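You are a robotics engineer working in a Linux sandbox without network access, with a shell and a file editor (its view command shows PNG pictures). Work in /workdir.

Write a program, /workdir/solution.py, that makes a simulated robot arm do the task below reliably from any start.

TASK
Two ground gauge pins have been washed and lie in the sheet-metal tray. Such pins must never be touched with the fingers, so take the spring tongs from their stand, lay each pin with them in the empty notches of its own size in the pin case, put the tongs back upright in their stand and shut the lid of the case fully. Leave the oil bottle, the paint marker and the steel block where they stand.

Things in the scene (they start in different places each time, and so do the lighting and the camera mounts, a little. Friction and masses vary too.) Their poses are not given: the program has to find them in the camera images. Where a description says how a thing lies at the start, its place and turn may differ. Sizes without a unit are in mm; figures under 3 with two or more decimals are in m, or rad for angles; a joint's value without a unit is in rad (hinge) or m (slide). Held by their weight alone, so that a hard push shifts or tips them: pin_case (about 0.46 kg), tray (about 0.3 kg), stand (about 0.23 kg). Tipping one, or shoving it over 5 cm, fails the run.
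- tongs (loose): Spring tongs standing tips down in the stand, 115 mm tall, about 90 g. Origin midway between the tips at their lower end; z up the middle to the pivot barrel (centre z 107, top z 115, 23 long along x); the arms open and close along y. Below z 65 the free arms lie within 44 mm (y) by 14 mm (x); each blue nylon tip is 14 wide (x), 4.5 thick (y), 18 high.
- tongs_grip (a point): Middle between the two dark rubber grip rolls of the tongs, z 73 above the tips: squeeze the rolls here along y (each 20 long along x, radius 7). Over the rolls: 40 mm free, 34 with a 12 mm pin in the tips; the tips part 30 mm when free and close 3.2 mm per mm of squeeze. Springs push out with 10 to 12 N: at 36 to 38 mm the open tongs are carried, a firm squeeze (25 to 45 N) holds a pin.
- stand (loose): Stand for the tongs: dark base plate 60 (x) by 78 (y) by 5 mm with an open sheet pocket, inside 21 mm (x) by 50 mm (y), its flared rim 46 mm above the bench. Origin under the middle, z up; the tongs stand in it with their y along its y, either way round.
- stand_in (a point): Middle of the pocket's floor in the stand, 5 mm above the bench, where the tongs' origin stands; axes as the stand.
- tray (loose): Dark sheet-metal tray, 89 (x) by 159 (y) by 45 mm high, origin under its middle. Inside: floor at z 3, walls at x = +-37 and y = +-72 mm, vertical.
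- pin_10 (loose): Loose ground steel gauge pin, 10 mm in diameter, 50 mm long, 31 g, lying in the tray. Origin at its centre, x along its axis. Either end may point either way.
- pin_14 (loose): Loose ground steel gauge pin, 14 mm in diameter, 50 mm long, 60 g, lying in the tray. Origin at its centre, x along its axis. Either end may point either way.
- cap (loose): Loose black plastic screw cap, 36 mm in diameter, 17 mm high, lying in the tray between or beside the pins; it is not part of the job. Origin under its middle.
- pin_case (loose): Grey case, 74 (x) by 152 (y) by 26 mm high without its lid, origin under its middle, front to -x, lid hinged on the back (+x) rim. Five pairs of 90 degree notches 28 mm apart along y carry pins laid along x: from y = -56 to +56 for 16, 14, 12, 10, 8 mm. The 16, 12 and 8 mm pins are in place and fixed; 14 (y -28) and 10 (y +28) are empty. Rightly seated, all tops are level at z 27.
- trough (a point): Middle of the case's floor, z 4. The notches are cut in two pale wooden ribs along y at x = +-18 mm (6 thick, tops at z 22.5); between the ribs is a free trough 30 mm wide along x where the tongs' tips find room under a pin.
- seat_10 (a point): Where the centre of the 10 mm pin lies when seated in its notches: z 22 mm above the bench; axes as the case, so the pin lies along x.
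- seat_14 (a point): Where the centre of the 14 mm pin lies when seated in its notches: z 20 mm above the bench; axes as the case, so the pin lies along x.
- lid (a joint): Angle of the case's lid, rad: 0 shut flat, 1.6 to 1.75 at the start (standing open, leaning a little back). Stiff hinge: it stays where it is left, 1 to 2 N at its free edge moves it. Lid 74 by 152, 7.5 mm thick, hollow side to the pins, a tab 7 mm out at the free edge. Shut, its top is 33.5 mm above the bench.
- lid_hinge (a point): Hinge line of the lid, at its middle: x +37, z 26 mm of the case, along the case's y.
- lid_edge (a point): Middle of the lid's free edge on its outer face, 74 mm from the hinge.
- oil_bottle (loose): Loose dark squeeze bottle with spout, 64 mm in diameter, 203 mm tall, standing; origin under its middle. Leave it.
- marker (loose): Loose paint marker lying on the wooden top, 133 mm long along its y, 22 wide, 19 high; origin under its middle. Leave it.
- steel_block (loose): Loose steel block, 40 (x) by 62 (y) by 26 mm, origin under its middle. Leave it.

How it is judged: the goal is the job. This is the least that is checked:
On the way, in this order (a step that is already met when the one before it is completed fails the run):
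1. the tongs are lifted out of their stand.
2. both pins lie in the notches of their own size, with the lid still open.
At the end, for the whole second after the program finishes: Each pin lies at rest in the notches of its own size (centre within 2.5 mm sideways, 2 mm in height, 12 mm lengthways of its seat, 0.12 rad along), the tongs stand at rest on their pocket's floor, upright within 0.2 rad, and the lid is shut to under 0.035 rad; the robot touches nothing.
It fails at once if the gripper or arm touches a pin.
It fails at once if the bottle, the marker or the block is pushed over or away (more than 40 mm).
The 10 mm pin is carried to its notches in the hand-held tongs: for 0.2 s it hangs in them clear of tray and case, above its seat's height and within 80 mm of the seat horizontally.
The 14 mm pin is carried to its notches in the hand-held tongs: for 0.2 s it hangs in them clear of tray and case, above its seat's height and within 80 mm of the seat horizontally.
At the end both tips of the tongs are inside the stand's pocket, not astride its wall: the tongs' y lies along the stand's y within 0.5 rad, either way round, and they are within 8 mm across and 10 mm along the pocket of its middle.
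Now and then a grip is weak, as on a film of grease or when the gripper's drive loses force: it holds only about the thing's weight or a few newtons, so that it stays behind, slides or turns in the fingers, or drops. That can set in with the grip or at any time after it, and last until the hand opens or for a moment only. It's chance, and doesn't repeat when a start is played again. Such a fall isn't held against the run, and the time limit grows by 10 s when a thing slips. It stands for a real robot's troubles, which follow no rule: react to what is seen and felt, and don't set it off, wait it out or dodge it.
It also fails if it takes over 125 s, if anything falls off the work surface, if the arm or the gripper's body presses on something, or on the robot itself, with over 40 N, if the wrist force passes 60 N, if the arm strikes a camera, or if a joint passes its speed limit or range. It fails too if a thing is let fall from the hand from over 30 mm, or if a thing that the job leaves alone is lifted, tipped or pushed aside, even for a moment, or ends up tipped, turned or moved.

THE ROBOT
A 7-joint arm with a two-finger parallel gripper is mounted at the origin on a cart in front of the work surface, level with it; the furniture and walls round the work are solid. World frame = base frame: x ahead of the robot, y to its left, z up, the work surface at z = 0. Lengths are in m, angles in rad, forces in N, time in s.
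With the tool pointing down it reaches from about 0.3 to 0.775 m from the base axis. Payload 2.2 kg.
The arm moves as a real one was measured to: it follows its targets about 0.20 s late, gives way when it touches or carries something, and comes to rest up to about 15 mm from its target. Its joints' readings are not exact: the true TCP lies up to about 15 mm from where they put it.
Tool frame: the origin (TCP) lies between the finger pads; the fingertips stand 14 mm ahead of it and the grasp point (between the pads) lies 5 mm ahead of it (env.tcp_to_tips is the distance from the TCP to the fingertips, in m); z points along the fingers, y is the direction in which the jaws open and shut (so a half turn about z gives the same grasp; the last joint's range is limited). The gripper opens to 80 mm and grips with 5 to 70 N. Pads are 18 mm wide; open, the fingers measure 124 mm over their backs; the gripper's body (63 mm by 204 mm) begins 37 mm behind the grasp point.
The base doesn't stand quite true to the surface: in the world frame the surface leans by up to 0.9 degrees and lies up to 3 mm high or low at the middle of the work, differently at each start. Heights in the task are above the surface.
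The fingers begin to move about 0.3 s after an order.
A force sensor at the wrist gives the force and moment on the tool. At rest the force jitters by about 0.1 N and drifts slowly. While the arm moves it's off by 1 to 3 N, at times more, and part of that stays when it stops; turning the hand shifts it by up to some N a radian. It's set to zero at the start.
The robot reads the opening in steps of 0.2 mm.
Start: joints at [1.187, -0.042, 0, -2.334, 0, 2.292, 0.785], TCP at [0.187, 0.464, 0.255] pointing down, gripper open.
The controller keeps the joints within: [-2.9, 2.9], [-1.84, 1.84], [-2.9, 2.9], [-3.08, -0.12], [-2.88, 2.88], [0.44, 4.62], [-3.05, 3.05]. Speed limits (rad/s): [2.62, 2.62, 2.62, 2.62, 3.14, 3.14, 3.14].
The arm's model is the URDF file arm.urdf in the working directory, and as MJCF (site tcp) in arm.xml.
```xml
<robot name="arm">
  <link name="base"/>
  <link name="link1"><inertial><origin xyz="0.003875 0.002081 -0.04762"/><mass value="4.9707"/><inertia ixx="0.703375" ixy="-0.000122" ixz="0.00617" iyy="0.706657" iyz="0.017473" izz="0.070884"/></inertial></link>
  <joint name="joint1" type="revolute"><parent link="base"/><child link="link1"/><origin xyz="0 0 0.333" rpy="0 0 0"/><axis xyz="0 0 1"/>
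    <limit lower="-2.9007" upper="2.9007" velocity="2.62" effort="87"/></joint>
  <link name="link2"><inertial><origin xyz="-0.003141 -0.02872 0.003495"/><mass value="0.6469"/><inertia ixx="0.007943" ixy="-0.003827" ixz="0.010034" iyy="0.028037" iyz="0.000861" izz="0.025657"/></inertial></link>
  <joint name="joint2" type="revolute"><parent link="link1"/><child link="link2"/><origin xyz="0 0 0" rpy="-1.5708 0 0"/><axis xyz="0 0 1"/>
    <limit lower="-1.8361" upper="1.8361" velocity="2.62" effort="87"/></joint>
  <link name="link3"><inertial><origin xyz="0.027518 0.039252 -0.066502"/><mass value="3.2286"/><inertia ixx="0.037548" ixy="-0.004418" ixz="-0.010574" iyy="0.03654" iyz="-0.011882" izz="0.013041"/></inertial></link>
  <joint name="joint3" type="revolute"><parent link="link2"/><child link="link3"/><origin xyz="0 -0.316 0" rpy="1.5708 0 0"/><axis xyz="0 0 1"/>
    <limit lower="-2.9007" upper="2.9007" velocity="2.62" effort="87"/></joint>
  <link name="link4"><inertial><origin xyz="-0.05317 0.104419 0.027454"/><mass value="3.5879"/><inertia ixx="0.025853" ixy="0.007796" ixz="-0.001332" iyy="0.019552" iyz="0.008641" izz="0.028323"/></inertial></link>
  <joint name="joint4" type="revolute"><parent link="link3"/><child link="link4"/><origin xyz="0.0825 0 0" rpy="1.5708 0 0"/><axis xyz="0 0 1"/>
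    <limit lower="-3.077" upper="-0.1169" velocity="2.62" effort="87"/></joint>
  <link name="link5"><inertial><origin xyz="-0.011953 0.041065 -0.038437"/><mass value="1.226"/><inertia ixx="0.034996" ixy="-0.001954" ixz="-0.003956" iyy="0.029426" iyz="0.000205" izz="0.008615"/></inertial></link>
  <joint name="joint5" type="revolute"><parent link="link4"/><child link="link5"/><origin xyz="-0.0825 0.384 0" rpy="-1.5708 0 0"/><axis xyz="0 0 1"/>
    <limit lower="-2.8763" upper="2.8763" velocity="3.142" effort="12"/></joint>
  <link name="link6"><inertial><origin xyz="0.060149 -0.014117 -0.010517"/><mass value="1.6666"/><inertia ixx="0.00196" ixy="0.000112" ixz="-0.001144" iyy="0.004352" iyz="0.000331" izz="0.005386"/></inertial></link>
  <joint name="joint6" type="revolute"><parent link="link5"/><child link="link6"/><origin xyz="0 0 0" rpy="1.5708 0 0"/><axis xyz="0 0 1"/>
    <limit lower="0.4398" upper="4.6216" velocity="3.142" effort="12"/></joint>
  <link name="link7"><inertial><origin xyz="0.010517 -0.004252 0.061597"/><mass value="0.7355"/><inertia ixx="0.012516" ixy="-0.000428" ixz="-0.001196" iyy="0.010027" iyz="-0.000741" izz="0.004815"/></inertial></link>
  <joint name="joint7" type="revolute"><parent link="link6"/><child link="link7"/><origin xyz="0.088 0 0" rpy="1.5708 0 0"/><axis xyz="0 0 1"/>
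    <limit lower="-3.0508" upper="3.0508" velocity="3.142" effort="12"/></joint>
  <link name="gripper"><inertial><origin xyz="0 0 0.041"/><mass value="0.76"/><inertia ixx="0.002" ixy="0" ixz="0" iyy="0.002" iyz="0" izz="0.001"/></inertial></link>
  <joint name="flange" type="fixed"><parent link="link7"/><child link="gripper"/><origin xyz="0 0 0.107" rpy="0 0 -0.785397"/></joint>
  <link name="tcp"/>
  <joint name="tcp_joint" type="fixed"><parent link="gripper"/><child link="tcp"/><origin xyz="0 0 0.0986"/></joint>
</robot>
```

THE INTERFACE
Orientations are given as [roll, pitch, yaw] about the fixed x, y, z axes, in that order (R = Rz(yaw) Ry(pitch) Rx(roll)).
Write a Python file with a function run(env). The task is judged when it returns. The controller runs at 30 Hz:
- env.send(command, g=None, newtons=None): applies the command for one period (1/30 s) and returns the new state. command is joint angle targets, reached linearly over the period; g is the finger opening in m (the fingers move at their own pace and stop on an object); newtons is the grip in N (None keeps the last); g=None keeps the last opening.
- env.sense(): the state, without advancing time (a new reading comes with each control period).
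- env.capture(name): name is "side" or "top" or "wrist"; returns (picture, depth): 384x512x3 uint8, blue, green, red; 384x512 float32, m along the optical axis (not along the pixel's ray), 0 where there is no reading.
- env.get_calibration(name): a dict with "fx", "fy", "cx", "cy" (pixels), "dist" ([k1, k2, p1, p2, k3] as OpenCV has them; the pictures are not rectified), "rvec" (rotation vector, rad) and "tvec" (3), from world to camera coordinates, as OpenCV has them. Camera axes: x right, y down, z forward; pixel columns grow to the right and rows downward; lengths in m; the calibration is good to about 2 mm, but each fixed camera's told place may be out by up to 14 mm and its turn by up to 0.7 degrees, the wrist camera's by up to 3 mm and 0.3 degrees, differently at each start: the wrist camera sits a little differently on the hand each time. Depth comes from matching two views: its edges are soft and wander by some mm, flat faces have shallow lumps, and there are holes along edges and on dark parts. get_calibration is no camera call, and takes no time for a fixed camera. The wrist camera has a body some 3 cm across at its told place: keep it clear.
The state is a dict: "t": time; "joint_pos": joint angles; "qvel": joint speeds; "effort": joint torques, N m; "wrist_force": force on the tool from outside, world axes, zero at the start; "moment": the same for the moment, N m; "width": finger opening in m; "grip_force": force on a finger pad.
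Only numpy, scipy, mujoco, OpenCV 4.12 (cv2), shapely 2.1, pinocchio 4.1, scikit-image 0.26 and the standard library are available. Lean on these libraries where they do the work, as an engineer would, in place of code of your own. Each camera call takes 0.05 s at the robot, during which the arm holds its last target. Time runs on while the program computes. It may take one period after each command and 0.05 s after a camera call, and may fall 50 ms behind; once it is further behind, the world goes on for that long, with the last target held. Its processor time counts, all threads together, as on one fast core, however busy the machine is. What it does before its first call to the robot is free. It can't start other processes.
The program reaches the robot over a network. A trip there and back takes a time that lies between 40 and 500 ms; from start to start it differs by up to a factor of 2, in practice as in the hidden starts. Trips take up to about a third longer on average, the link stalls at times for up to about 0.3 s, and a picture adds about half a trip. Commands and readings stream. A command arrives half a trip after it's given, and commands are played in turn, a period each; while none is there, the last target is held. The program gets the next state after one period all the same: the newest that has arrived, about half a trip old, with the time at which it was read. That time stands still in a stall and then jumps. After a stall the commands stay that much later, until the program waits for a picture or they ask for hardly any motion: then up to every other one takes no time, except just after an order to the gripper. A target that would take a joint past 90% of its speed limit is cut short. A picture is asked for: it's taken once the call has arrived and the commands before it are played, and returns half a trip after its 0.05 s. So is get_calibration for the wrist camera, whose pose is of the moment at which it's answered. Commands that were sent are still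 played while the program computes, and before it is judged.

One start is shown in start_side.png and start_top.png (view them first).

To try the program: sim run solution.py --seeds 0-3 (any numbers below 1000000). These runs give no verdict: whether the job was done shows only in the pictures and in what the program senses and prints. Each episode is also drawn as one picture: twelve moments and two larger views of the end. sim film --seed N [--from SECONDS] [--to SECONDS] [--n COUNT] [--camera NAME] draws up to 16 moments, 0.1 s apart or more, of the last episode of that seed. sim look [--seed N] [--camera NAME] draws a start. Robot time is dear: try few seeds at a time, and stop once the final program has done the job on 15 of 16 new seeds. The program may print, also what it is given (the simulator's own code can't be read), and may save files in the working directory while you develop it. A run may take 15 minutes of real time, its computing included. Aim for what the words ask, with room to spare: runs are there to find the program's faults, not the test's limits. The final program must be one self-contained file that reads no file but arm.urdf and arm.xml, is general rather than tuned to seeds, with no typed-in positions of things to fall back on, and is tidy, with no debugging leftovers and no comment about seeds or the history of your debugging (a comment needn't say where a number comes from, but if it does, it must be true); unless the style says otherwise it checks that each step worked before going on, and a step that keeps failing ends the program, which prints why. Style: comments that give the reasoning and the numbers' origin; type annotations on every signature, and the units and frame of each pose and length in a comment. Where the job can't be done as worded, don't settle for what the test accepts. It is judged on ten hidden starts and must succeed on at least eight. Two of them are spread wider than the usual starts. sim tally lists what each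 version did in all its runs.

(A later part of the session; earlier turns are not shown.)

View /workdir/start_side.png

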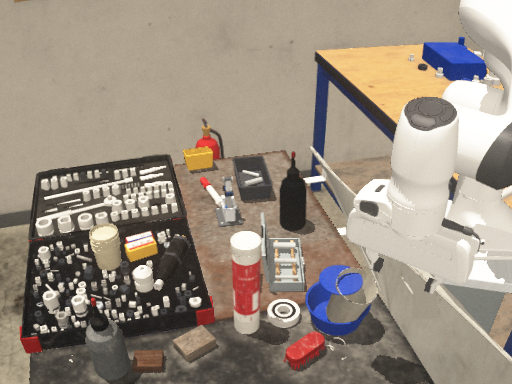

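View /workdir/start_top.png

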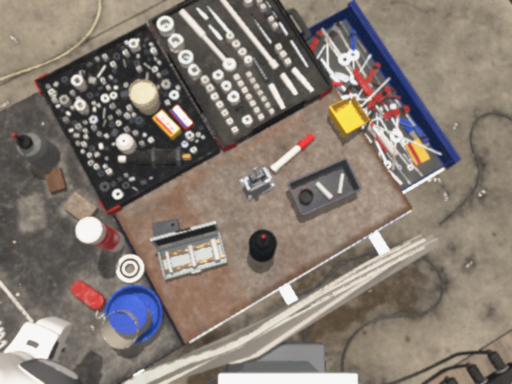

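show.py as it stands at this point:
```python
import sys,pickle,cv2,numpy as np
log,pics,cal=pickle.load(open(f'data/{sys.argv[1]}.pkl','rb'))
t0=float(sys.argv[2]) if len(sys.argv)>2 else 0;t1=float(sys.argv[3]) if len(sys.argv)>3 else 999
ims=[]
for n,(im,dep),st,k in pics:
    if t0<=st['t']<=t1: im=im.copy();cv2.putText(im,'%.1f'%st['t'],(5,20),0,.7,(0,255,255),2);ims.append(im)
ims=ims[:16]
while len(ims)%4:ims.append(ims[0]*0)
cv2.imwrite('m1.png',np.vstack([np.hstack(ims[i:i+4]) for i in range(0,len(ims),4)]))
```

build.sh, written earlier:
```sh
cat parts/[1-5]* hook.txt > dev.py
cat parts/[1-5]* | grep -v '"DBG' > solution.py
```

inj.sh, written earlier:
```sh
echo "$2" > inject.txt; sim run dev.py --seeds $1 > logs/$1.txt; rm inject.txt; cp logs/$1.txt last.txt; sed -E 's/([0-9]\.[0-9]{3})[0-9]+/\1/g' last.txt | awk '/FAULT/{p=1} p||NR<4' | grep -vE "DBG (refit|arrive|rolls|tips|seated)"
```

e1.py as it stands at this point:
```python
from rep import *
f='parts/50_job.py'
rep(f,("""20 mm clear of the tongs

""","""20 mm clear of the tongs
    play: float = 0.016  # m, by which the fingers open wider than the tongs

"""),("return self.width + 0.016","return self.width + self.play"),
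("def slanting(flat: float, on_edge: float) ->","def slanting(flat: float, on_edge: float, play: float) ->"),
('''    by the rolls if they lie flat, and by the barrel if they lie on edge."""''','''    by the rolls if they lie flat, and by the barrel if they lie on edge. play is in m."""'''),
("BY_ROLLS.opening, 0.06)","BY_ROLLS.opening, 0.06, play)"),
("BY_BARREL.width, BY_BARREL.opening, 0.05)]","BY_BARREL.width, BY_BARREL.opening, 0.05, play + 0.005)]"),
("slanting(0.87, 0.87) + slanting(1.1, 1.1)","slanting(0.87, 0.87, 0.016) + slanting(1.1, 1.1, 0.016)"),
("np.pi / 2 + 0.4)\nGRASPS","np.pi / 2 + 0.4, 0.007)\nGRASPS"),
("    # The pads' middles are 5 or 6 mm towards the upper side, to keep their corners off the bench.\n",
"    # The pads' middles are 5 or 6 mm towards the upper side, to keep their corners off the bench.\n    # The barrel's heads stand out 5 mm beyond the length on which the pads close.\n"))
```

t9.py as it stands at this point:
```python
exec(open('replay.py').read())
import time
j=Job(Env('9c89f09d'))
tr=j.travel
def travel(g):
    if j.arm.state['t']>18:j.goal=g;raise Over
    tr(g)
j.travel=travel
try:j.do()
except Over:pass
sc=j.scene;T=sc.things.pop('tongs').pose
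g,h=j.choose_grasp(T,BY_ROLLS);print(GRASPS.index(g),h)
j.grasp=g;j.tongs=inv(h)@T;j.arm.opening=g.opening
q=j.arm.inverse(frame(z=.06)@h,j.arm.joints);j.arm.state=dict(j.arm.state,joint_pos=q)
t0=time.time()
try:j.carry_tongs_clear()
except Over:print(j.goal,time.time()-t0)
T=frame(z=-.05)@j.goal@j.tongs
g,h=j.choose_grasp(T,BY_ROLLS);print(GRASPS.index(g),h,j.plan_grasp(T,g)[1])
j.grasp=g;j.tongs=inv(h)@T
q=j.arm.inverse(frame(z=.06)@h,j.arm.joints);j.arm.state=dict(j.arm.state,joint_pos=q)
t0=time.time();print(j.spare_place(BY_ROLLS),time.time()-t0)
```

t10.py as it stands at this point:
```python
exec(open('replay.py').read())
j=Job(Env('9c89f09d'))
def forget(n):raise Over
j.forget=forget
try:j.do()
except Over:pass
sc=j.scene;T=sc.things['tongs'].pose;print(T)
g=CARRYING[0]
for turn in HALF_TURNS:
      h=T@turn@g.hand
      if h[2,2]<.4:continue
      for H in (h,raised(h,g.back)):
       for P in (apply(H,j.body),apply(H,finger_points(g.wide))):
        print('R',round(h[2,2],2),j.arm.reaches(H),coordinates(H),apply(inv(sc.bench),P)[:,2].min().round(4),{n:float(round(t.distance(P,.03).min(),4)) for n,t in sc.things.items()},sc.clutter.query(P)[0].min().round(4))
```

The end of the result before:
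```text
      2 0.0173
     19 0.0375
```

```bash
cd /workdir && sed -i "s/# The barrel's heads stand out 5 mm beyond the length on which the pads close./# The barrel is 5 mm longer than the opening that the fingers read on it./" e1.py && python e1.py && sh build.sh && python t9.py | grep -v DBG
```

```text
Trouble while trying to lay the 14 mm pin: the grip on the tongs fell to 0.0 N.
Trouble while trying to lay the 10 mm pin: there is no room for the hand at the tongs.
Traceback (most recent call last):
  File "/workdir/t9.py", line 11, in <module>
    sc=j.scene;T=sc.things.pop('tongs').pose
                 ~~~~~~~~~~~~~^^^^^^^^^
KeyError: 'tongs'
```

```bash
cd /workdir && python t10.py | grep -v DBG; grep -n "CARRYING =" -B18 solution.py
```

```text
Trouble while trying to lay the 14 mm pin: the grip on the tongs fell to 0.0 N.
[[-0.0092 -0.9846  0.1747  0.639 ]
 [ 0.0237 -0.1748 -0.9843 -0.0586]
 [ 0.9997 -0.0049  0.0249  0.022 ]
 [ 0.      0.      0.      1.    ]]
R 1.0 True [ 0.6517 -0.1303  0.0332  1.7464  0.0249 -0.0049] 0.05 {'bottle': 0.03, 'case': 0.03, 'tray': 0.0068, 'stand': 0.03, 'lid': 0.03, 'tongs': 0.03} 0.01
R 1.0 True [ 0.6517 -0.1303  0.0332  1.7464  0.0249 -0.0049] 0.005 {'bottle': 0.03, 'case': 0.03, 'tray': -0.001, 'stand': 0.03, 'lid': 0.03, 'tongs': 0.0039} 0.0117
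R 1.0 True [ 0.6511 -0.1288  0.0932  1.7464  0.0249 -0.0049] 0.11 {'bottle': 0.03, 'case': 0.03, 'tray': 0.03, 'stand': 0.03, 'lid': 0.03, 'tongs': 0.03} 0.0692
R 1.0 True [ 0.6511 -0.1288  0.0932  1.7464  0.0249 -0.0049] 0.065 {'bottle': 0.03, 'case': 0.03, 'tray': 0.0209, 'stand': 0.03, 'lid': 0.03, 'tongs': 0.03} 0.0507
1082-# along them. This gets them out of and into a stand that the bottle is too close to.
1083-BY_BARREL = Grasp(frame(z=0.111, yaw=np.pi / 2), 0.018, 0.012, 0.038)
1084-
1085-
1086-def slanting(flat: float, on_edge: float, play: float) -> list[Grasp]:
1087-    """Grasps of fallen tongs, with the hand slanted against them by the given angles (rad):
1088-    by the rolls if they lie flat, and by the barrel if they lie on edge. play is in m."""
1089-    # The pads' middles are 5 or 6 mm towards the upper side, to keep their corners off the bench.
1090-    # The barrel is 5 mm longer than the opening that the fingers read on it.
1091-    return [Grasp(frame(0.005, 0, GRIP_HEIGHT, pitch=flat) @ frame(z=-PAD_MIDDLE),
1092-                  BY_ROLLS.width, BY_ROLLS.opening, 0.06, play),
1093-            Grasp(frame(0, 0.006, 0.107, roll=-on_edge) @ frame(z=-PAD_MIDDLE, yaw=np.pi / 2),
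1094-                  BY_BARREL.width, BY_BARREL.opening, 0.05, play + 0.005)]
1095-
1096-
1097-# With these the hand is above the bench both while the tongs lie and when they stand again.
1098-ASLANT = slanting(0.87, 0.87, 0.016) + slanting(1.1, 1.1, 0.016)
1099-# With these it points straight down at the fallen tongs, and can only carry them to more room.
1100:CARRYING = slanting(np.pi / 2, np.pi / 2 + 0.4, 0.007)
```

```bash
cd /workdir && python - <<'E'
s=open('t9.py').read()
s=s.replace("j.travel=travel\n","j.travel=travel\ndef forget(n):raise Over\nj.forget=forget\n").replace("T=sc.things.pop('tongs').pose","T=frame(y=.02)@sc.things.pop('tongs').pose")
open('t9.py','w').write(s)
E
python t9.py | grep -v DBG
```

```text
Trouble while trying to lay the 14 mm pin: the grip on the tongs fell to 0.0 N.
Traceback (most recent call last):
  File "/workdir/t9.py", line 14, in <module>
    g,h=j.choose_grasp(T,BY_ROLLS);print(GRASPS.index(g),h)
        ~~~~~~~~~~~~~~^^^^^^^^^^^^
  File "<string>", line 1381, in choose_grasp
Failed: there is no room for the hand at the tongs
```

```bash
cd /workdir && sed -i 's/frame(y=.02)@/frame(.012,.025)@/' t9.py && python t9.py | grep -v DBG; sed -i "s/^sc=j.scene;T=sc.things\['tongs'\].pose;print(T)/sc=j.scene;T=frame(.012,.025)@sc.things['tongs'].pose;print(T,sc.things['tray'].pose)/" t10.py; python t10.py | grep -v DBG
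```

```text
Trouble while trying to lay the 14 mm pin: the grip on the tongs fell to 0.0 N.
6 [[-0.1747 -0.9846 -0.0092  0.6637]
 [ 0.9843 -0.1748  0.0237 -0.1053]
 [-0.0249 -0.0049  0.9997  0.0332]
 [ 0.      0.      0.      1.    ]]
[[-0.8198 -0.5727  0.      0.4458]
 [ 0.5727 -0.8198  0.      0.0636]
 [ 0.      0.      1.      0.0787]
 [ 0.      0.      0.      1.    ]] 1.0363197326660156
4 [[-0.7306 -0.5727  0.3718  0.4474]
 [ 0.5104 -0.8198 -0.2598  0.0624]
 [ 0.4536  0.      0.8912  0.0282]
 [ 0.      0.      0.      1.    ]] 0.0
[[-0.8198 -0.5727  0.      0.3658]
 [ 0.5727 -0.8198  0.      0.0956]
 [-0.      0.      1.      0.0051]
 [ 0.      0.      0.      1.    ]] 0.45259547233581543
Trouble while trying to lay the 14 mm pin: the grip on the tongs fell to 0.0 N.
[[-0.0092 -0.9846  0.1747  0.651 ]
 [ 0.0237 -0.1748 -0.9843 -0.0336]
 [ 0.9997 -0.0049  0.0249  0.022 ]
 [ 0.      0.      0.      1.    ]] [[ 0.6929 -0.7207 -0.0226  0.5822]
 [ 0.7211  0.6926  0.0184 -0.1557]
 [ 0.0024 -0.0291  0.9996  0.0129]
 [ 0.      0.      0.      1.    ]]
R 1.0 True [ 0.6637 -0.1053  0.0332  1.7464  0.0249 -0.0049] 0.0502 {'bottle': 0.03, 'case': 0.03, 'tray': 0.0074, 'stand': 0.03, 'lid': 0.03, 'tongs': 0.03} 0.0182
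R 1.0 True [ 0.6637 -0.1053  0.0332  1.7464  0.0249 -0.0049] 0.0052 {'bottle': 0.03, 'case': 0.03, 'tray': 0.0054, 'stand': 0.03, 'lid': 0.03, 'tongs': 0.0006} 0.0017
R 1.0 True [ 0.6631 -0.1038  0.0932  1.7464  0.0249 -0.0049] 0.1102 {'bottle': 0.03, 'case': 0.03, 'tray': 0.03, 'stand': 0.03, 'lid': 0.03, 'tongs': 0.03} 0.0714
R 1.0 True [ 0.6631 -0.1038  0.0932  1.7464  0.0249 -0.0049] 0.0652 {'bottle': 0.03, 'case': 0.03, 'tray': 0.0252, 'stand': 0.03, 'lid': 0.03, 'tongs': 0.03} 0.0449
```

```bash
cd /workdir && sh inj.sh 20 "('open',8,1,1.5,1.0)" | grep -v "fit tongs"
```

```text
seed 20: ran (66.8 s, 2.17 s of it while the program computed)
  peaks (forces smoothed over 0.04 s; joint_speed as a share of its limit): {'wrist_N': 3.04, 'joint_speed': 0.35}
  printed:
    12.3 FAULT open
    13.0 Trouble while trying to lay the 14 mm pin: the grip on the tongs fell to 0.0 N.
    14.4 DBG stock False False 0.037 0.0
    16.4 DBG travel [ 0.457 -0.074  0.209  0.501 -0.013 -0.024] via [ 0.490 -0.128  0.245] ends [20. 20.] pen 0.0
    18.2 DBG travel [ 0.527 -0.201   0.213  0.501  -0.005 -0.030] via [ 0.493 -0.137  0.213] ends [20. 20.] pen 0.0
    20.1 DBG travel [ 0.403  0.061  0.202  0.500  0.000 -0.033] via [ 0.465 -0.069  0.214 ] ends [20. 20.] pen 0.0
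    22.4 DBG travel [ 0.527  0.109   0.208  0.501 -0.013  -0.026] via [0.466  0.085 0.208] ends [20. 20.] pen 0.0
    24.3 Trouble while trying to lay the 10 mm pin: the tongs are nowhere to be seen.
    24.3 DBG travel [ 0.457 -0.074  0.210  0.505 -0.013 -0.028] via [0.492 0.017 0.210] ends [20. 20.] pen 0.0
    26.3 DBG travel [ 0.529 -0.191  0.213  0.505 -0.005 -0.030] via [ 0.493 -0.133   0.213] ends [20. 20.] pen 0.0
    28.2 DBG travel [ 0.404  0.061  0.202  0.505  0.000 -0.033] via [ 0.466 -0.065   0.213] ends [20. 20.] pen 0.0
    30.7 DBG travel [ 0.528  0.116   0.208  0.505 -0.012 -0.026] via [0.466 0.088 0.208] ends [20. 20.] pen 0.0
    32.6 Trouble while trying to lay the 14 mm pin: the tongs are nowhere to be seen.
    32.6 DBG travel [ 0.457 -0.074  0.210  0.502 -0.014  -0.028] via [0.492 0.020 0.210] ends [20. 20.] pen 0.0
    34.7 DBG travel [ 0.531 -0.191  0.213  0.502 -0.005 -0.030] via [ 0.494 -0.133  0.213] ends [20. 20.] pen 0.0
    36.7 DBG travel [ 0.404  0.061  0.202  0.502  0.000 -0.033] via [ 0.467 -0.065  0.213] ends [20. 20.] pen 0.0
    39.0 DBG travel [ 0.528  0.116  0.208  0.502 -0.012 -0.026] via [0.466 0.089  0.208] ends [20. 20.] pen 0.0
    40.8 Trouble while trying to lay the 10 mm pin: the tongs are nowhere to be seen.
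    40.8 DBG travel [ 0.457 -0.074  0.210  0.502 -0.014  -0.028] via [0.492 0.020 0.210] ends [20. 20.] pen 0.0
    42.9 DBG travel [ 0.531 -0.192  0.213  0.502 -0.005 -0.030] via [ 0.494 -0.133  0.213] ends [20. 20.] pen 0.0
    44.8 DBG travel [ 0.404  0.061  0.202  0.502  -0.     -0.033] via [ 0.468  -0.065  0.214] ends [20. 20.] pen 0.0
    47.1 DBG travel [ 0.528  0.116  0.208  0.502 -0.012 -0.026] via [0.466 0.088 0.208] ends [20. 20.] pen 0.0
    48.9 Trouble while trying to lay the 14 mm pin: the tongs are nowhere to be seen.
    48.9 DBG travel [ 0.457 -0.074  0.210  0.498 -0.014 -0.028] via [0.492 0.020 0.210] ends [20. 20.] pen 0.0
    51.0 DBG travel [ 0.530 -0.191  0.213  0.498 -0.006 -0.030] via [ 0.494 -0.133  0.213] ends [20. 20.] pen 0.0
    52.9 DBG travel [ 0.404  0.061  0.202  0.498 -0.000 -0.033] via [ 0.467 -0.065  0.213] ends [20. 20.] pen 0.0
    55.2 DBG travel [ 0.528  0.116  0.208  0.498 -0.012 -0.026] via [0.466 0.089  0.208] ends [20. 20.] pen 0.0
    57.1 Trouble while trying to lay the 10 mm pin: the tongs are nowhere to be seen.
    57.1 DBG travel [ 0.457 -0.074  0.210  0.505 -0.013 -0.028] via [0.492 0.020 0.210] ends [20. 20.] pen 0.0
    59.2 DBG travel [ 0.530 -0.190  0.213  0.505  -0.005 -0.030] via [ 0.494 -0.132  0.213] ends [20. 20.] pen 0.0
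    61.0 DBG travel [ 0.404   0.061  0.202  0.504  0.000 -0.033] via [ 0.467 -0.064  0.213] ends [20. 20.] pen 0.0
    63.3 DBG travel [ 0.528  0.116  0.208  0.505 -0.012 -0.026] via [0.466 0.089  0.208] ends [20. 20.] pen 0.0
    65.2 Stopped: could not lay the 14 mm pin: the tongs are nowhere to be seen.
    DUMP 235767af
seed 20 drawn, picture: /workdir/pics/film_52_20.png
1 run
```

```bash
cd /workdir && python show.py 235767af 13 25; grep "fit tongs" logs/20.txt | head -20
```

View /workdir/m1.png

View /workdir/pics/film_52_20.png

```text
    7.0 DBG fit tongs 3594 0.9588888888888889 3420 False
```

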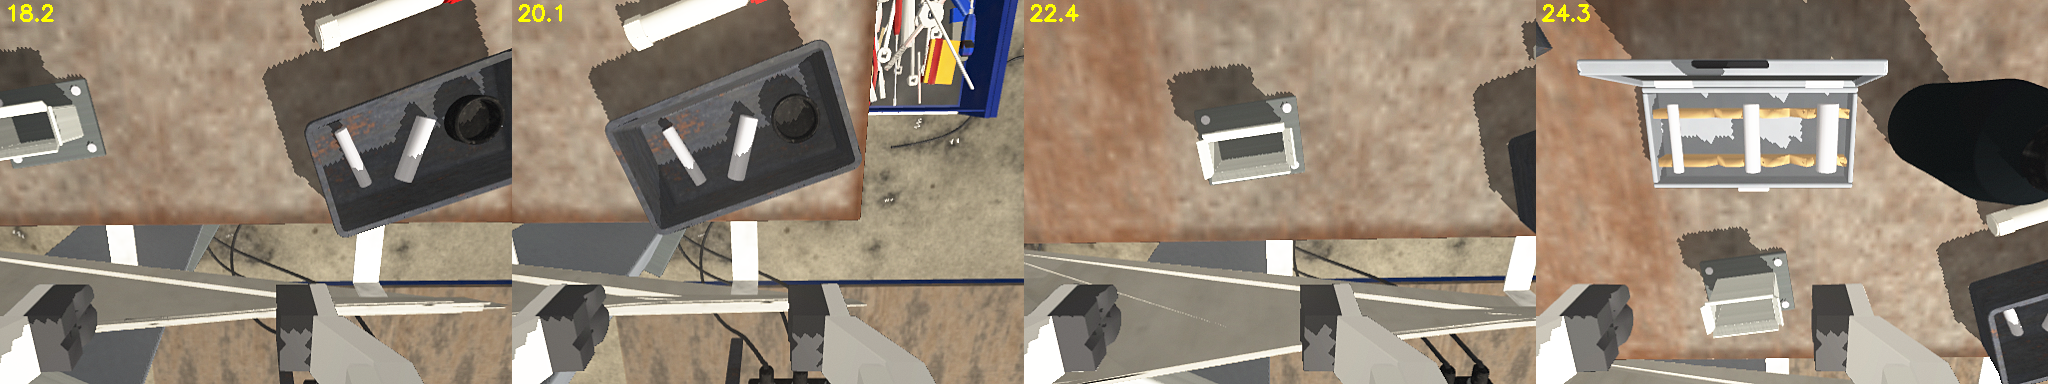

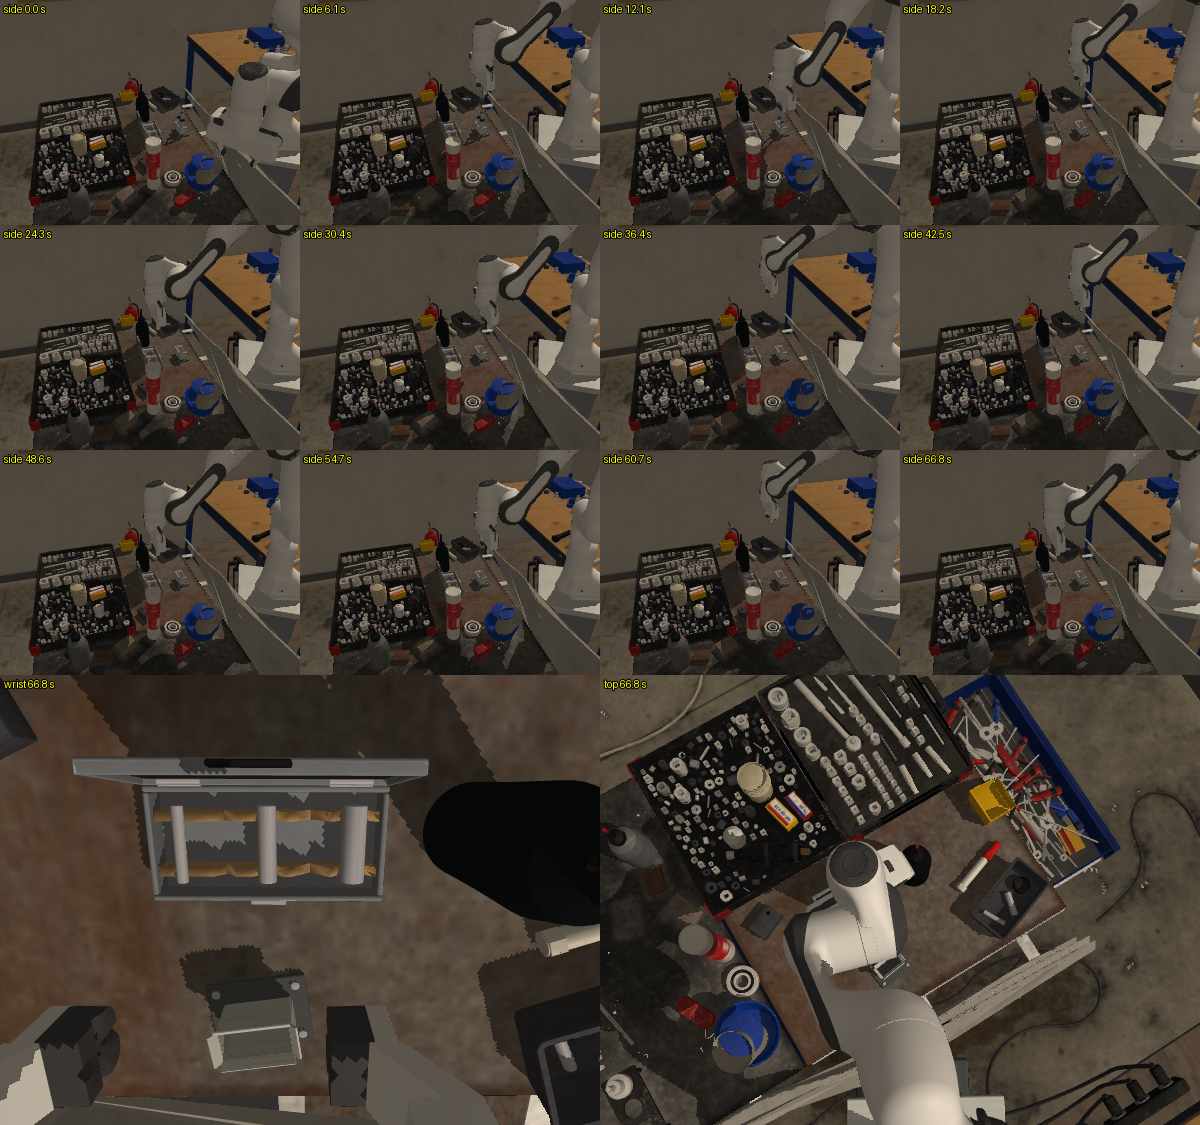

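```bash
cd /workdir && cat > topple.txt <<'E'

_gt=Job.grasp_tongs;_n=[0]
def _g(self,w):
    _n[0]+=1
    if _n[0]==2:
        cg=self.choose_grasp
        def only(t,w):
            keep=GRASPS[:];GRASPS[:]=CARRYING
            try:return cg(t,w)
            finally:GRASPS[:]=keep
        self.choose_grasp=only
        try:return _gt(self,w)
        finally:del self.choose_grasp
    _gt(self,w)
    if _n[0]==1:
        b=self.scene.bare;b=b[(norm(b-self.arm.pose[:3,3],axis=1)<.3)]
        p=b[cKDTree(b).query_ball_point(b,.06,return_length=True).argmax()];print('topple at',p)
        h=frame(*p,heading(self.arm.pose))@frame(z=.008,pitch=.3)@inv(self.tongs)
        self.travel(frame(z=.06)@h);self.arm.move([h],.08);self.arm.finish();print('FAULT topple')
        self.arm.opening=.05;self.arm.hold(40)
Job.grasp_tongs=_g
E
cat dev.py topple.txt > dev2.py; sim run dev2.py --seeds 14 > logs/14.txt; sed -E 's/([0-9]\.[0-9]{3})[0-9]+/\1/g' logs/14.txt | grep -vE "DBG (refit|arrive|rolls|tips|seated|fit tongs)"
```

```text
seed 14: ran (74.19 s, 1.59 s of it while the program computed)
  peaks (forces smoothed over 0.04 s; joint_speed as a share of its limit): {'wrist_N': 10.33, 'joint_speed': 0.59}
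  printed:
    4.1 DBG mount [-2.478  0.166 -0.760] 1.0 5760 83.0
    4.1 DBG travel [0.552 0.032 0.164 3.600 0.014 0.029] via [0.563 0.053  0.379] ends [20. 20.] pen 0.0
    8.0 DBG tongs 3031 [0.555 0.036 0.004] [ 0.018 -0.031  0.999] [-0.467  0.883  0.036] [0.084 3.405 4.123]
    10.8 DBG grip 0.037 10.912
    11.8 topple at [0.429 0.015 0.008]
    11.8 Trouble while trying to lay the 14 mm pin: there is no clear way for the hand.
    11.8 DBG travel [ 0.563 -0.167  0.185  0.798 -0.003 -0.032] via [ 0.557 -0.065  0.185] ends [20. 20.] pen 0.0
    14.5 DBG pin 10 [ 0.589  -0.148  0.007] 0.154 0.003 -0.000
    14.5 DBG pin 14 [ 0.589  -0.149  0.005] 0.151 0.008 -0.004
    14.5 DBG pin 14 [ 0.611 -0.191  0.009] 0.146 0.0 -0.000
    14.5 DBG pick [ 0.589  -0.145  0.098  0.154 -0.001 -0.021] 21 0.0 0
    14.5 DBG travel [ 0.588 -0.144  0.148  0.154 -0.001 -0.021] via [ 0.576 -0.156  0.186] ends [20.     12.089] pen 0.0
    16.5 DBG pin 10 [ 0.589 -0.146  0.007] 0.153 -0.005 -0.000
    16.5 DBG pick [ 0.589 -0.144  0.098  0.153 -0.005 -0.020] 21 0.0 947
    19.0 DBG lowered [ 0.029 -0.056   0.136] False
    19.0 DBG at pin [-0.022  0.061  4.165]
    20.0 DBG squeeze 0.032 34.997
    20.9 DBG place [ 0.453  0.225  0.107  0.700  0.005 -0.027] 0.0
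    20.9 DBG travel [ 0.452  0.226  0.147  0.700  0.005 -0.027] via [0.520 0.041 0.156] ends [16.306 18.914] pen 0.146
    23.5 DBG held [ 0.678 -0.843  0.046] [0.018 0.004]
    23.5 DBG place [ 0.449  0.232  0.109  0.709 -0.013  -0.014] 0.0
    26.7 DBG lowered [-0.169   0.099   0.309] False
    29.3 DBG lid 4531 1.668 0.993
    29.3 DBG pin 10 [0.451 0.231 0.021] 0.743 -0.015 -0.000
    29.3 Done: lay the 10 mm pin.
    29.3 DBG pick [ 0.611  -0.188  0.099  0.147  -0.005 -0.018] 25 0.0 0
    29.3 DBG travel [ 0.610 -0.188   0.149  0.147  -0.005 -0.018] via [0.529 0.022 0.164] ends [20.      9.560] pen 0.0
    32.2 DBG pin 14 [ 0.611 -0.190  0.009] 0.16 -0.004 -0.000
    32.2 DBG pick [ 0.611 -0.188   0.099  0.160 -0.003 -0.022] 25 0.0 32
    35.7 DBG lowered [0.156 0.176 0.247] False
    35.7 DBG at pin [-0.185 -0.142  6.051]
    36.7 DBG squeeze 0.033 34.998
    37.6 DBG place [ 0.485  0.19    0.107   0.709 -0.005  -0.017] 0.0
    37.6 DBG travel [ 0.485  0.190  0.147   0.709 -0.005  -0.017] via [0.548 0.001 0.157] ends [17.420 18.177] pen 0.052
    40.2 DBG held [ 1.595 -0.581  0.095] [0.013  0.008]
    40.2 DBG place [ 0.486  0.189  0.106  0.709 -0.011  -0.016 ] 0.0
    43.4 DBG lowered [0.040 0.084 0.294] False
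    46.1 DBG lid 4012 1.667 0.988
    46.1 DBG pin 14 [0.488 0.187 0.019] 0.709 -0.01 -0.000
    46.1 Done: lay the 14 mm pin.
    46.1 DBG travel [0.552 0.034 0.156 3.599 0.025  0.035] via [0.519 0.112 0.161] ends [20.     18.376] pen 0.0
    52.3 DBG lowered [-0.352   0.412  0.243] False
    55.0 DBG tongs 3341 [0.554 0.036 0.004] [ 0.020 -0.034  0.999] [ 0.437 -0.898 -0.040] [-1.069  3.103  4.086]
    55.0 Done: put the tongs back.
    55.0 DBG pinch (1, -0.032, 0.2, 1.1) 0.0
    55.0 DBG travel [ 0.532  0.211   0.148  2.256 -0.176  0.081] via [0.541 0.124  0.162] ends [20. 20.] pen 0.0
    57.4 DBG lid 5038 1.669 0.997
    60.1 DBG lowered [0.583 0.006 0.098] False
    61.2 DBG pinched 0.006 49.998
    63.2 DBG turned 0.006 [-1.132 -0.111   4.079]
    64.9 DBG lid path [ 1.570 -0.      0.    ] 0 0.0
    64.9 DBG travel [ 0.493  0.232  0.160  2.279  0.031 -0.005] via [0.490 0.204 0.160] ends [15.799 20.    ] pen 0.0
    67.1 DBG lid 15547 1.151 0.986
    67.1 DBG lid path [ 1.570 -0.      0.    ] 0 0.0
    71.0 DBG pressed [-2.491 -2.413  8.124] [-0.635 -0.432 -0.966]
    72.7 DBG lid 20337 -0.000 0.978
    72.7 Done: shut the lid.
    72.7 DBG friction [0.702 1.133  0.6    1.064 1.213 0.766 0.397 0.948 1.186 0.6    0.775 1.166 0.463 0.417]
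    DUMP 9c89f09d
seed 14 drawn, picture: /workdir/pics/film_53_14.png
1 run
```

```bash
cd /workdir && sed -i 's/h=frame(\*p,heading(self.arm.pose))@frame(z=.008,pitch=.3)@inv(self.tongs)/h=frame(*p,.7)@frame(z=.008,pitch=.3)@inv(self.tongs)/' topple.txt && cat dev.py topple.txt > dev2.py; python - <<'E'
exec(open('replay.py').read())
j=Job(Env('9c89f09d'))
for y in (3.6,.7):print(j.arm.reaches(frame(.429,.015,.07,y)@frame(pitch=.3)@frame(z=.0825)))
E
```

```text
False
True
```

```bash
cd /workdir && sim run dev2.py --seeds 14 > logs/14.txt; sed -E 's/([0-9]\.[0-9]{3})[0-9]+/\1/g' logs/14.txt | grep -vE "DBG (refit|arrive|rolls|tips|seated|fit tongs)"
```

```text
seed 14: ran (35.38 s, 2.12 s of it while the program computed)
  peaks (forces smoothed over 0.04 s; joint_speed as a share of its limit): {'wrist_N': 2.16, 'joint_speed': 0.62}
  printed:
    4.1 DBG mount [-2.447  0.122 -0.752] 1.0 5749 83.0
    4.1 DBG travel [0.552 0.033 0.164 3.552 0.015 0.028] via [0.563 0.053 0.379] ends [20. 20.] pen 0.0
    8.0 DBG tongs 3042 [0.555 0.036 0.004] [ 0.018  -0.034  0.999] [-0.463  0.885  0.039 ] [0.126 3.519 4.14  ]
    10.8 DBG grip 0.037 10.913
    11.8 topple at [0.429 0.015 0.008]
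    11.8 DBG travel [0.448 0.031 0.155 0.700 0.299 0.    ] via [0.500 0.034 0.157] ends [20. 20.] pen 0.0
    16.0 FAULT topple
    16.7 Trouble while trying to lay the 14 mm pin: the grip on the tongs fell to 0.0 N.
    18.1 DBG stock False False 0.037 0.0
    20.1 DBG travel [ 0.411  0.006  0.206  0.699 -0.008  -0.034] via [0.430 0.019 0.206] ends [20. 20.] pen 0.0
    22.1 DBG travel [ 0.536  0.023  0.210  0.699 -0.009 -0.026] via [0.474 0.015 0.210] ends [20. 20.] pen 0.0
    23.8 DBG travel [ 0.451  0.191   0.204  0.709 -0.008  -0.027] via [0.494 0.107 0.209] ends [20. 20.] pen 0.0
    25.9 DBG tongs 2273 [0.596 0.179 0.009] [-0.755 -0.654  0.007] [-0.654  0.755  0.010] [100.714 108.277   9.205]
    25.9 Trouble while trying to lay the 10 mm pin: there is no room for the hand at the tongs.
    25.9 DBG travel [ 0.532  0.130  0.210  0.704 -0.016 -0.023] via [0.492 0.160 0.210] ends [20. 20.] pen 0.0
    27.8 DBG tongs 1460 [0.597 0.178 0.009] [-0.760 -0.648  0.008] [-0.648  0.760  0.007] [101.846 108.858   9.148]
    27.8 Trouble while trying to lay the 14 mm pin: there is no room for the hand at the tongs.
    27.8 DBG travel [ 0.533   0.130  0.209   0.707  -0.012 -0.026] via [0.532 0.130 0.210] ends [20. 20.] pen 0.0
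    29.3 DBG tongs 1397 [0.597 0.178 0.009 ] [-0.762 -0.647  0.009] [-0.647  0.762  0.007] [101.570 108.425   9.030]
    29.3 Trouble while trying to lay the 10 mm pin: there is no room for the hand at the tongs.
    29.3 DBG travel [ 0.532  0.130  0.209  0.701  -0.012 -0.026] via [0.532 0.130 0.209] ends [20. 20.] pen 0.0
    30.8 DBG tongs 1450 [0.597 0.178 0.009] [-0.766 -0.642  0.008] [-0.642  0.766 -0.003 ] [102.152 107.626   9.191 ]
    30.8 Trouble while trying to lay the 14 mm pin: there is no room for the hand at the tongs.
    30.8 DBG travel [ 0.532  0.130  0.209  0.696 -0.013 -0.026] via [0.532 0.130 0.209] ends [20. 20.] pen 0.0
    32.3 DBG tongs 1413 [0.597 0.177 0.009] [-0.770 -0.637  0.007] [-0.637   0.770  0.005] [102.426  107.149   9.190]
    32.3 Trouble while trying to lay the 10 mm pin: there is no room for the hand at the tongs.
    32.3 DBG travel [ 0.532  0.130  0.209  0.701 -0.013 -0.026] via [0.532 0.130 0.209] ends [20. 20.] pen 0.0
    33.8 DBG tongs 1449 [0.597 0.177 0.009] [-0.768 -0.64    0.009] [-0.640  0.768 -0.002] [101.561 108.247   9.105]
    33.8 Stopped: could not lay the 14 mm pin: there is no room for the hand at the tongs.
    DUMP 9c89f09d
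seed 14 drawn, picture: /workdir/pics/film_54_14.png
1 run
```

```bash
cd /workdir && sim film --seed 14 --from 15.8 --to 18.5 --n 16 --camera wrist
```

```text
picture: /workdir/pics/part_2_14.png
```

View /workdir/pics/part_2_14.png

```bash
cd /workdir && python show.py 9c89f09d 22 28
```

View /workdir/m1.png

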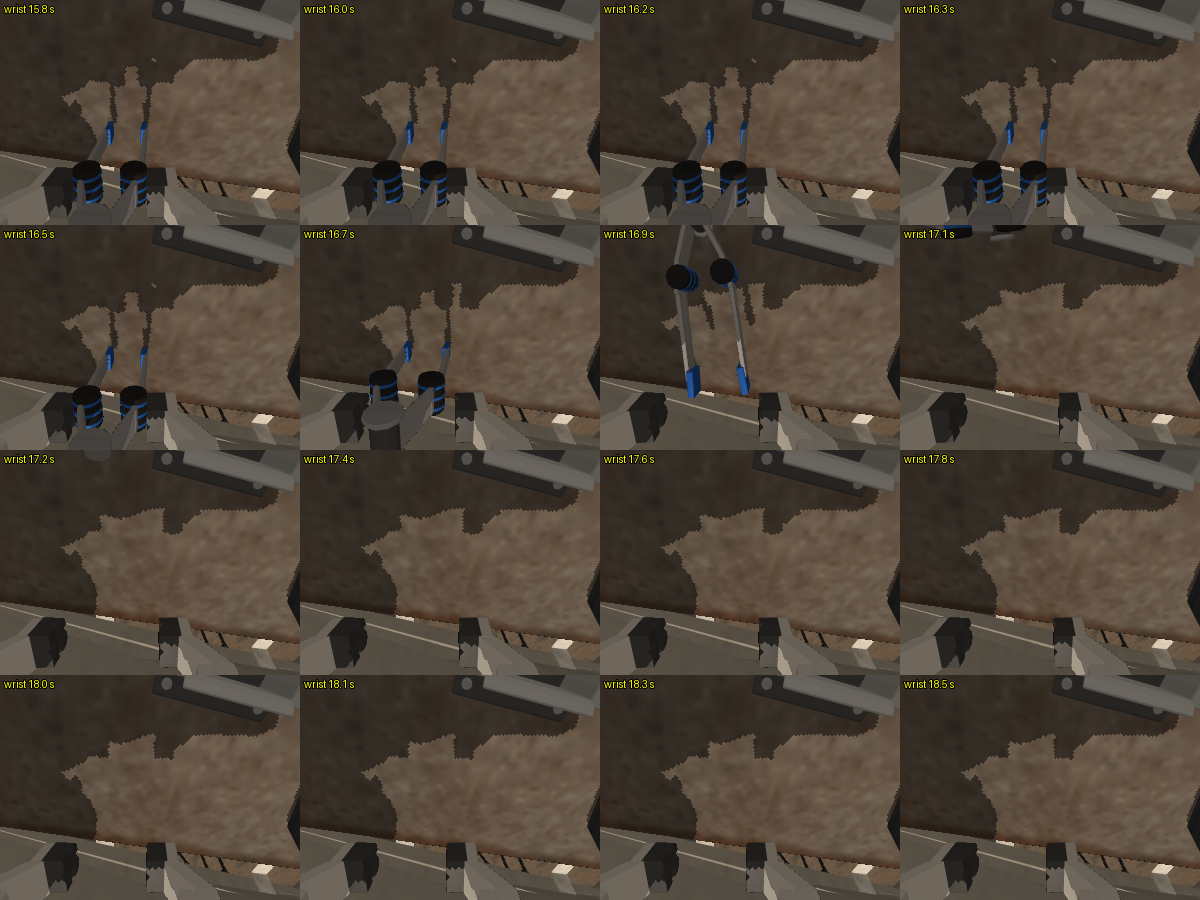

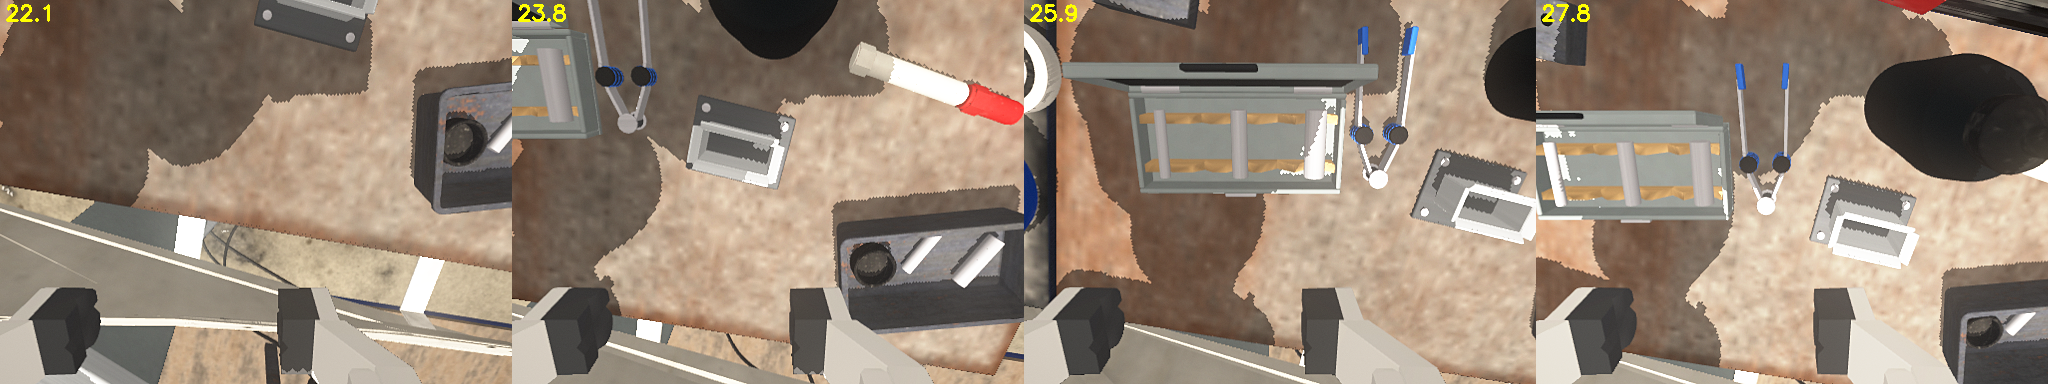

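```bash
cd /workdir && sed -i 's/h=frame(\*p,.7)@/h=frame(*p,-.93)@frame(x=-.15)@/' topple.txt && cat dev.py topple.txt > dev2.py; python - <<'E'
exec(open('replay.py').read())
j=Job(Env('9c89f09d'));j.survey()
h=frame(.429,.015,.008,-.93)@frame(x=-.15)@frame(z=.008,pitch=.3)@frame(z=.0825)
print(h[:3,3],j.arm.reaches(h),j.arm.reaches(frame(z=.06)@h),j.hand_penalty([h],.05),norm(j.scene.bare-(h@frame(z=-.0825))[:3,3],axis=1).min())
E
```

```text
DBG mount [-2.447   0.101  -0.7752] 1.0 5748 83.0
DBG refit bottle 2068 0.6 [-1.7689 -7.687  -0.    ] 0.0
DBG refit case 4328 0.76 [-0.2218 -3.331   0.    ] -0.034
DBG refit tray 2684 0.86 [ 0.8114 17.687   0.    ] -0.042
DBG refit stand 393 0.85 [-3.8026  4.4253  0.    ] -0.008
[0.3539 0.1157 0.0948] True True 0.0 0.015590974100371082
```

```bash
cd /workdir && sim run dev2.py --seeds 14 > logs/14.txt; sed -E 's/([0-9]\.[0-9]{3})[0-9]+/\1/g' logs/14.txt | grep -vE "DBG (refit|arrive|rolls|tips|seated|fit tongs)"
```

```text
seed 14: ran (32.37 s, 1.69 s of it while the program computed)
  peaks (forces smoothed over 0.04 s; joint_speed as a share of its limit): {'wrist_N': 2.16, 'joint_speed': 0.62}
  printed:
    4.1 DBG mount [-2.447  0.122 -0.752] 1.0 5749 83.0
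    4.1 DBG travel [0.552 0.033 0.164 3.552 0.015 0.028] via [0.563 0.053 0.379] ends [20. 20.] pen 0.0
    8.0 DBG tongs 3126 [0.554 0.037 0.004] [ 0.023 -0.041  0.998] [-0.463  0.884  0.047] [0.033 4.287 4.141]
    10.8 DBG grip 0.037 10.912
    11.7 topple at [0.429 0.015 0.008]
    11.7 DBG travel [ 0.354  0.116   0.155 -0.929  0.299  0.000] via [0.453 0.076 0.157] ends [20. 20.] pen 0.0
    16.8 FAULT topple
    17.5 Trouble while trying to lay the 14 mm pin: the grip on the tongs fell to 0.0 N.
    18.9 DBG stock False False 0.037 0.0
    20.9 DBG travel [ 0.320  0.126  0.201  0.699 -0.007 -0.034] via [0.338  0.121  0.201] ends [20. 20.] pen 0.0
    23.2 DBG tongs 2244 [0.407 0.113 0.047] [-0.662 -0.634 -0.397] [-0.273 -0.289   0.917] [-98.225 137.051  51.718]
    23.2 Trouble while trying to lay the 10 mm pin: there is no room for the hand at the tongs.
    23.2 DBG travel [ 0.348  0.065  0.206  0.699 -0.017 -0.021 ] via [0.335 0.096  0.206] ends [20. 20.] pen 0.0
    24.9 DBG tongs 2030 [0.405 0.113 0.047] [-0.653 -0.643 -0.398] [-0.306 -0.256  0.916] [-99.627 138.091  50.714]
    24.9 Trouble while trying to lay the 14 mm pin: there is no room for the hand at the tongs.
    24.9 DBG travel [ 0.347  0.065  0.206   0.699 -0.012 -0.023] via [0.348 0.065 0.206] ends [20. 20.] pen 0.0
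    26.3 DBG tongs 1996 [0.406 0.113 0.047] [-0.658 -0.64   -0.395] [-0.302 -0.255  0.918] [-99.371 137.995  50.681]
    26.3 Trouble while trying to lay the 10 mm pin: there is no room for the hand at the tongs.
    26.3 DBG travel [ 0.347  0.065  0.206   0.699 -0.012 -0.023] via [0.348  0.065 0.206 ] ends [20. 20.] pen 0.0
    27.8 DBG tongs 2019 [0.406 0.113 0.047] [-0.657 -0.638 -0.400] [-0.321  -0.243  0.915] [-99.321 137.717  50.911]
    27.8 Trouble while trying to lay the 14 mm pin: there is no room for the hand at the tongs.
    27.8 DBG travel [ 0.348  0.065  0.206   0.699 -0.012 -0.023] via [0.348  0.065 0.206] ends [20. 20.] pen 0.0
    29.3 DBG tongs 2007 [0.405 0.113 0.047] [-0.650 -0.646 -0.398] [-0.306 -0.256  0.916] [-99.839 138.359  50.725]
    29.3 Trouble while trying to lay the 10 mm pin: there is no room for the hand at the tongs.
    29.3 DBG travel [ 0.347  0.065  0.206   0.699 -0.012 -0.023] via [0.348  0.065 0.206 ] ends [20. 20.] pen 0.0
    30.8 DBG tongs 1961 [0.406  0.113 0.047] [-0.657 -0.640 -0.397] [-0.309 -0.251   0.917] [-99.447 138.105  50.779]
    30.8 Stopped: could not lay the 14 mm pin: there is no room for the hand at the tongs.
    DUMP 9c89f09d
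seed 14 drawn, picture: /workdir/pics/film_55_14.png
1 run
```

```bash
cd /workdir && cat > t10.py <<'E'
exec(open('replay.py').read())
j=Job(Env('9c89f09d'));j.survey();sc=j.scene;del sc.things['tongs']
log,pics,L,mount=load('9c89f09d')
n,a,st,k=pics[-1];j.arm.state=st
v=View(*a,j.lens,j.arm.pose@j.mount,sc.bench,sc.floor);sc.bench=v.bench
sc.find_tongs(v,np.array([.35,.07,0]),.25)
T=sc.things['tongs'].pose;print(T)
for g in GRASPS[2:]:
  for turn in HALF_TURNS:
      h=T@turn@g.hand
      if h[2,2]<.4:continue
      print(GRASPS.index(g),j.plan_grasp(T,g,NOTHING)[1])
      for H in (h,raised(h,g.back)):
       for P in (apply(H,j.body),apply(H,finger_points(g.wide))):
        print('  ',round(h[2,2],2),j.arm.reaches(H),coordinates(H),apply(inv(sc.bench),P)[:,2].min().round(4),min(float(round(t.distance(P,.03).min(),4)) for n,t in sc.things.items() if n!='tongs'),sc.clutter.query(P)[0].min().round(4))
E
python t10.py | grep -v DBG
```

```text
[[ 0.6854 -0.3325 -0.6478  0.4047]
 [-0.7259 -0.242  -0.6439  0.114 ]
 [ 0.0573  0.9115 -0.4072  0.0544]
 [ 0.      0.      0.      1.    ]]
3 inf
   0.43 True [ 0.3305  0.041   0.0182  0.8748 -1.1175 -0.1312] -0.0047 0.03 0.001
   0.43 True [ 0.3305  0.041   0.0182  0.8748 -1.1175 -0.1312] -0.0028 0.03 0.0033
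   0.43 True [ 0.2969  0.011   0.0399  0.8748 -1.1175 -0.1312] 0.0175 0.03 0.0031
   0.43 True [ 0.2969  0.011   0.0399  0.8748 -1.1175 -0.1312] 0.0195 0.03 0.0011
5 inf
   0.63 True [ 0.3308  0.0415  0.0191  0.8275 -0.8889 -0.091 ] 0.0063 0.03 0.0011
   0.63 True [ 0.3308  0.0415  0.0191  0.8275 -0.8889 -0.091 ] -0.0034 0.03 0.0039
   0.63 True [ 0.3013  0.0161  0.0505  0.8275 -0.8889 -0.091 ] 0.0382 0.03 0.0031
   0.63 True [ 0.3013  0.0161  0.0505  0.8275 -0.8889 -0.091 ] 0.0285 0.03 0.001
7 inf
   1.0 False [ 0.3332  0.0438  0.0207  0.7579 -0.0201 -0.0573] 0.0436 0.03 0.001
   1.0 False [ 0.3332  0.0438  0.0207  0.7579 -0.0201 -0.0573] 0.0003 0.03 0.0205
   1.0 False [ 0.3305  0.0452  0.0706  0.7579 -0.0201 -0.0573] 0.0936 0.03 0.003
   1.0 False [ 0.3305  0.0452  0.0706  0.7579 -0.0201 -0.0573] 0.0502 0.03 0.0181
```

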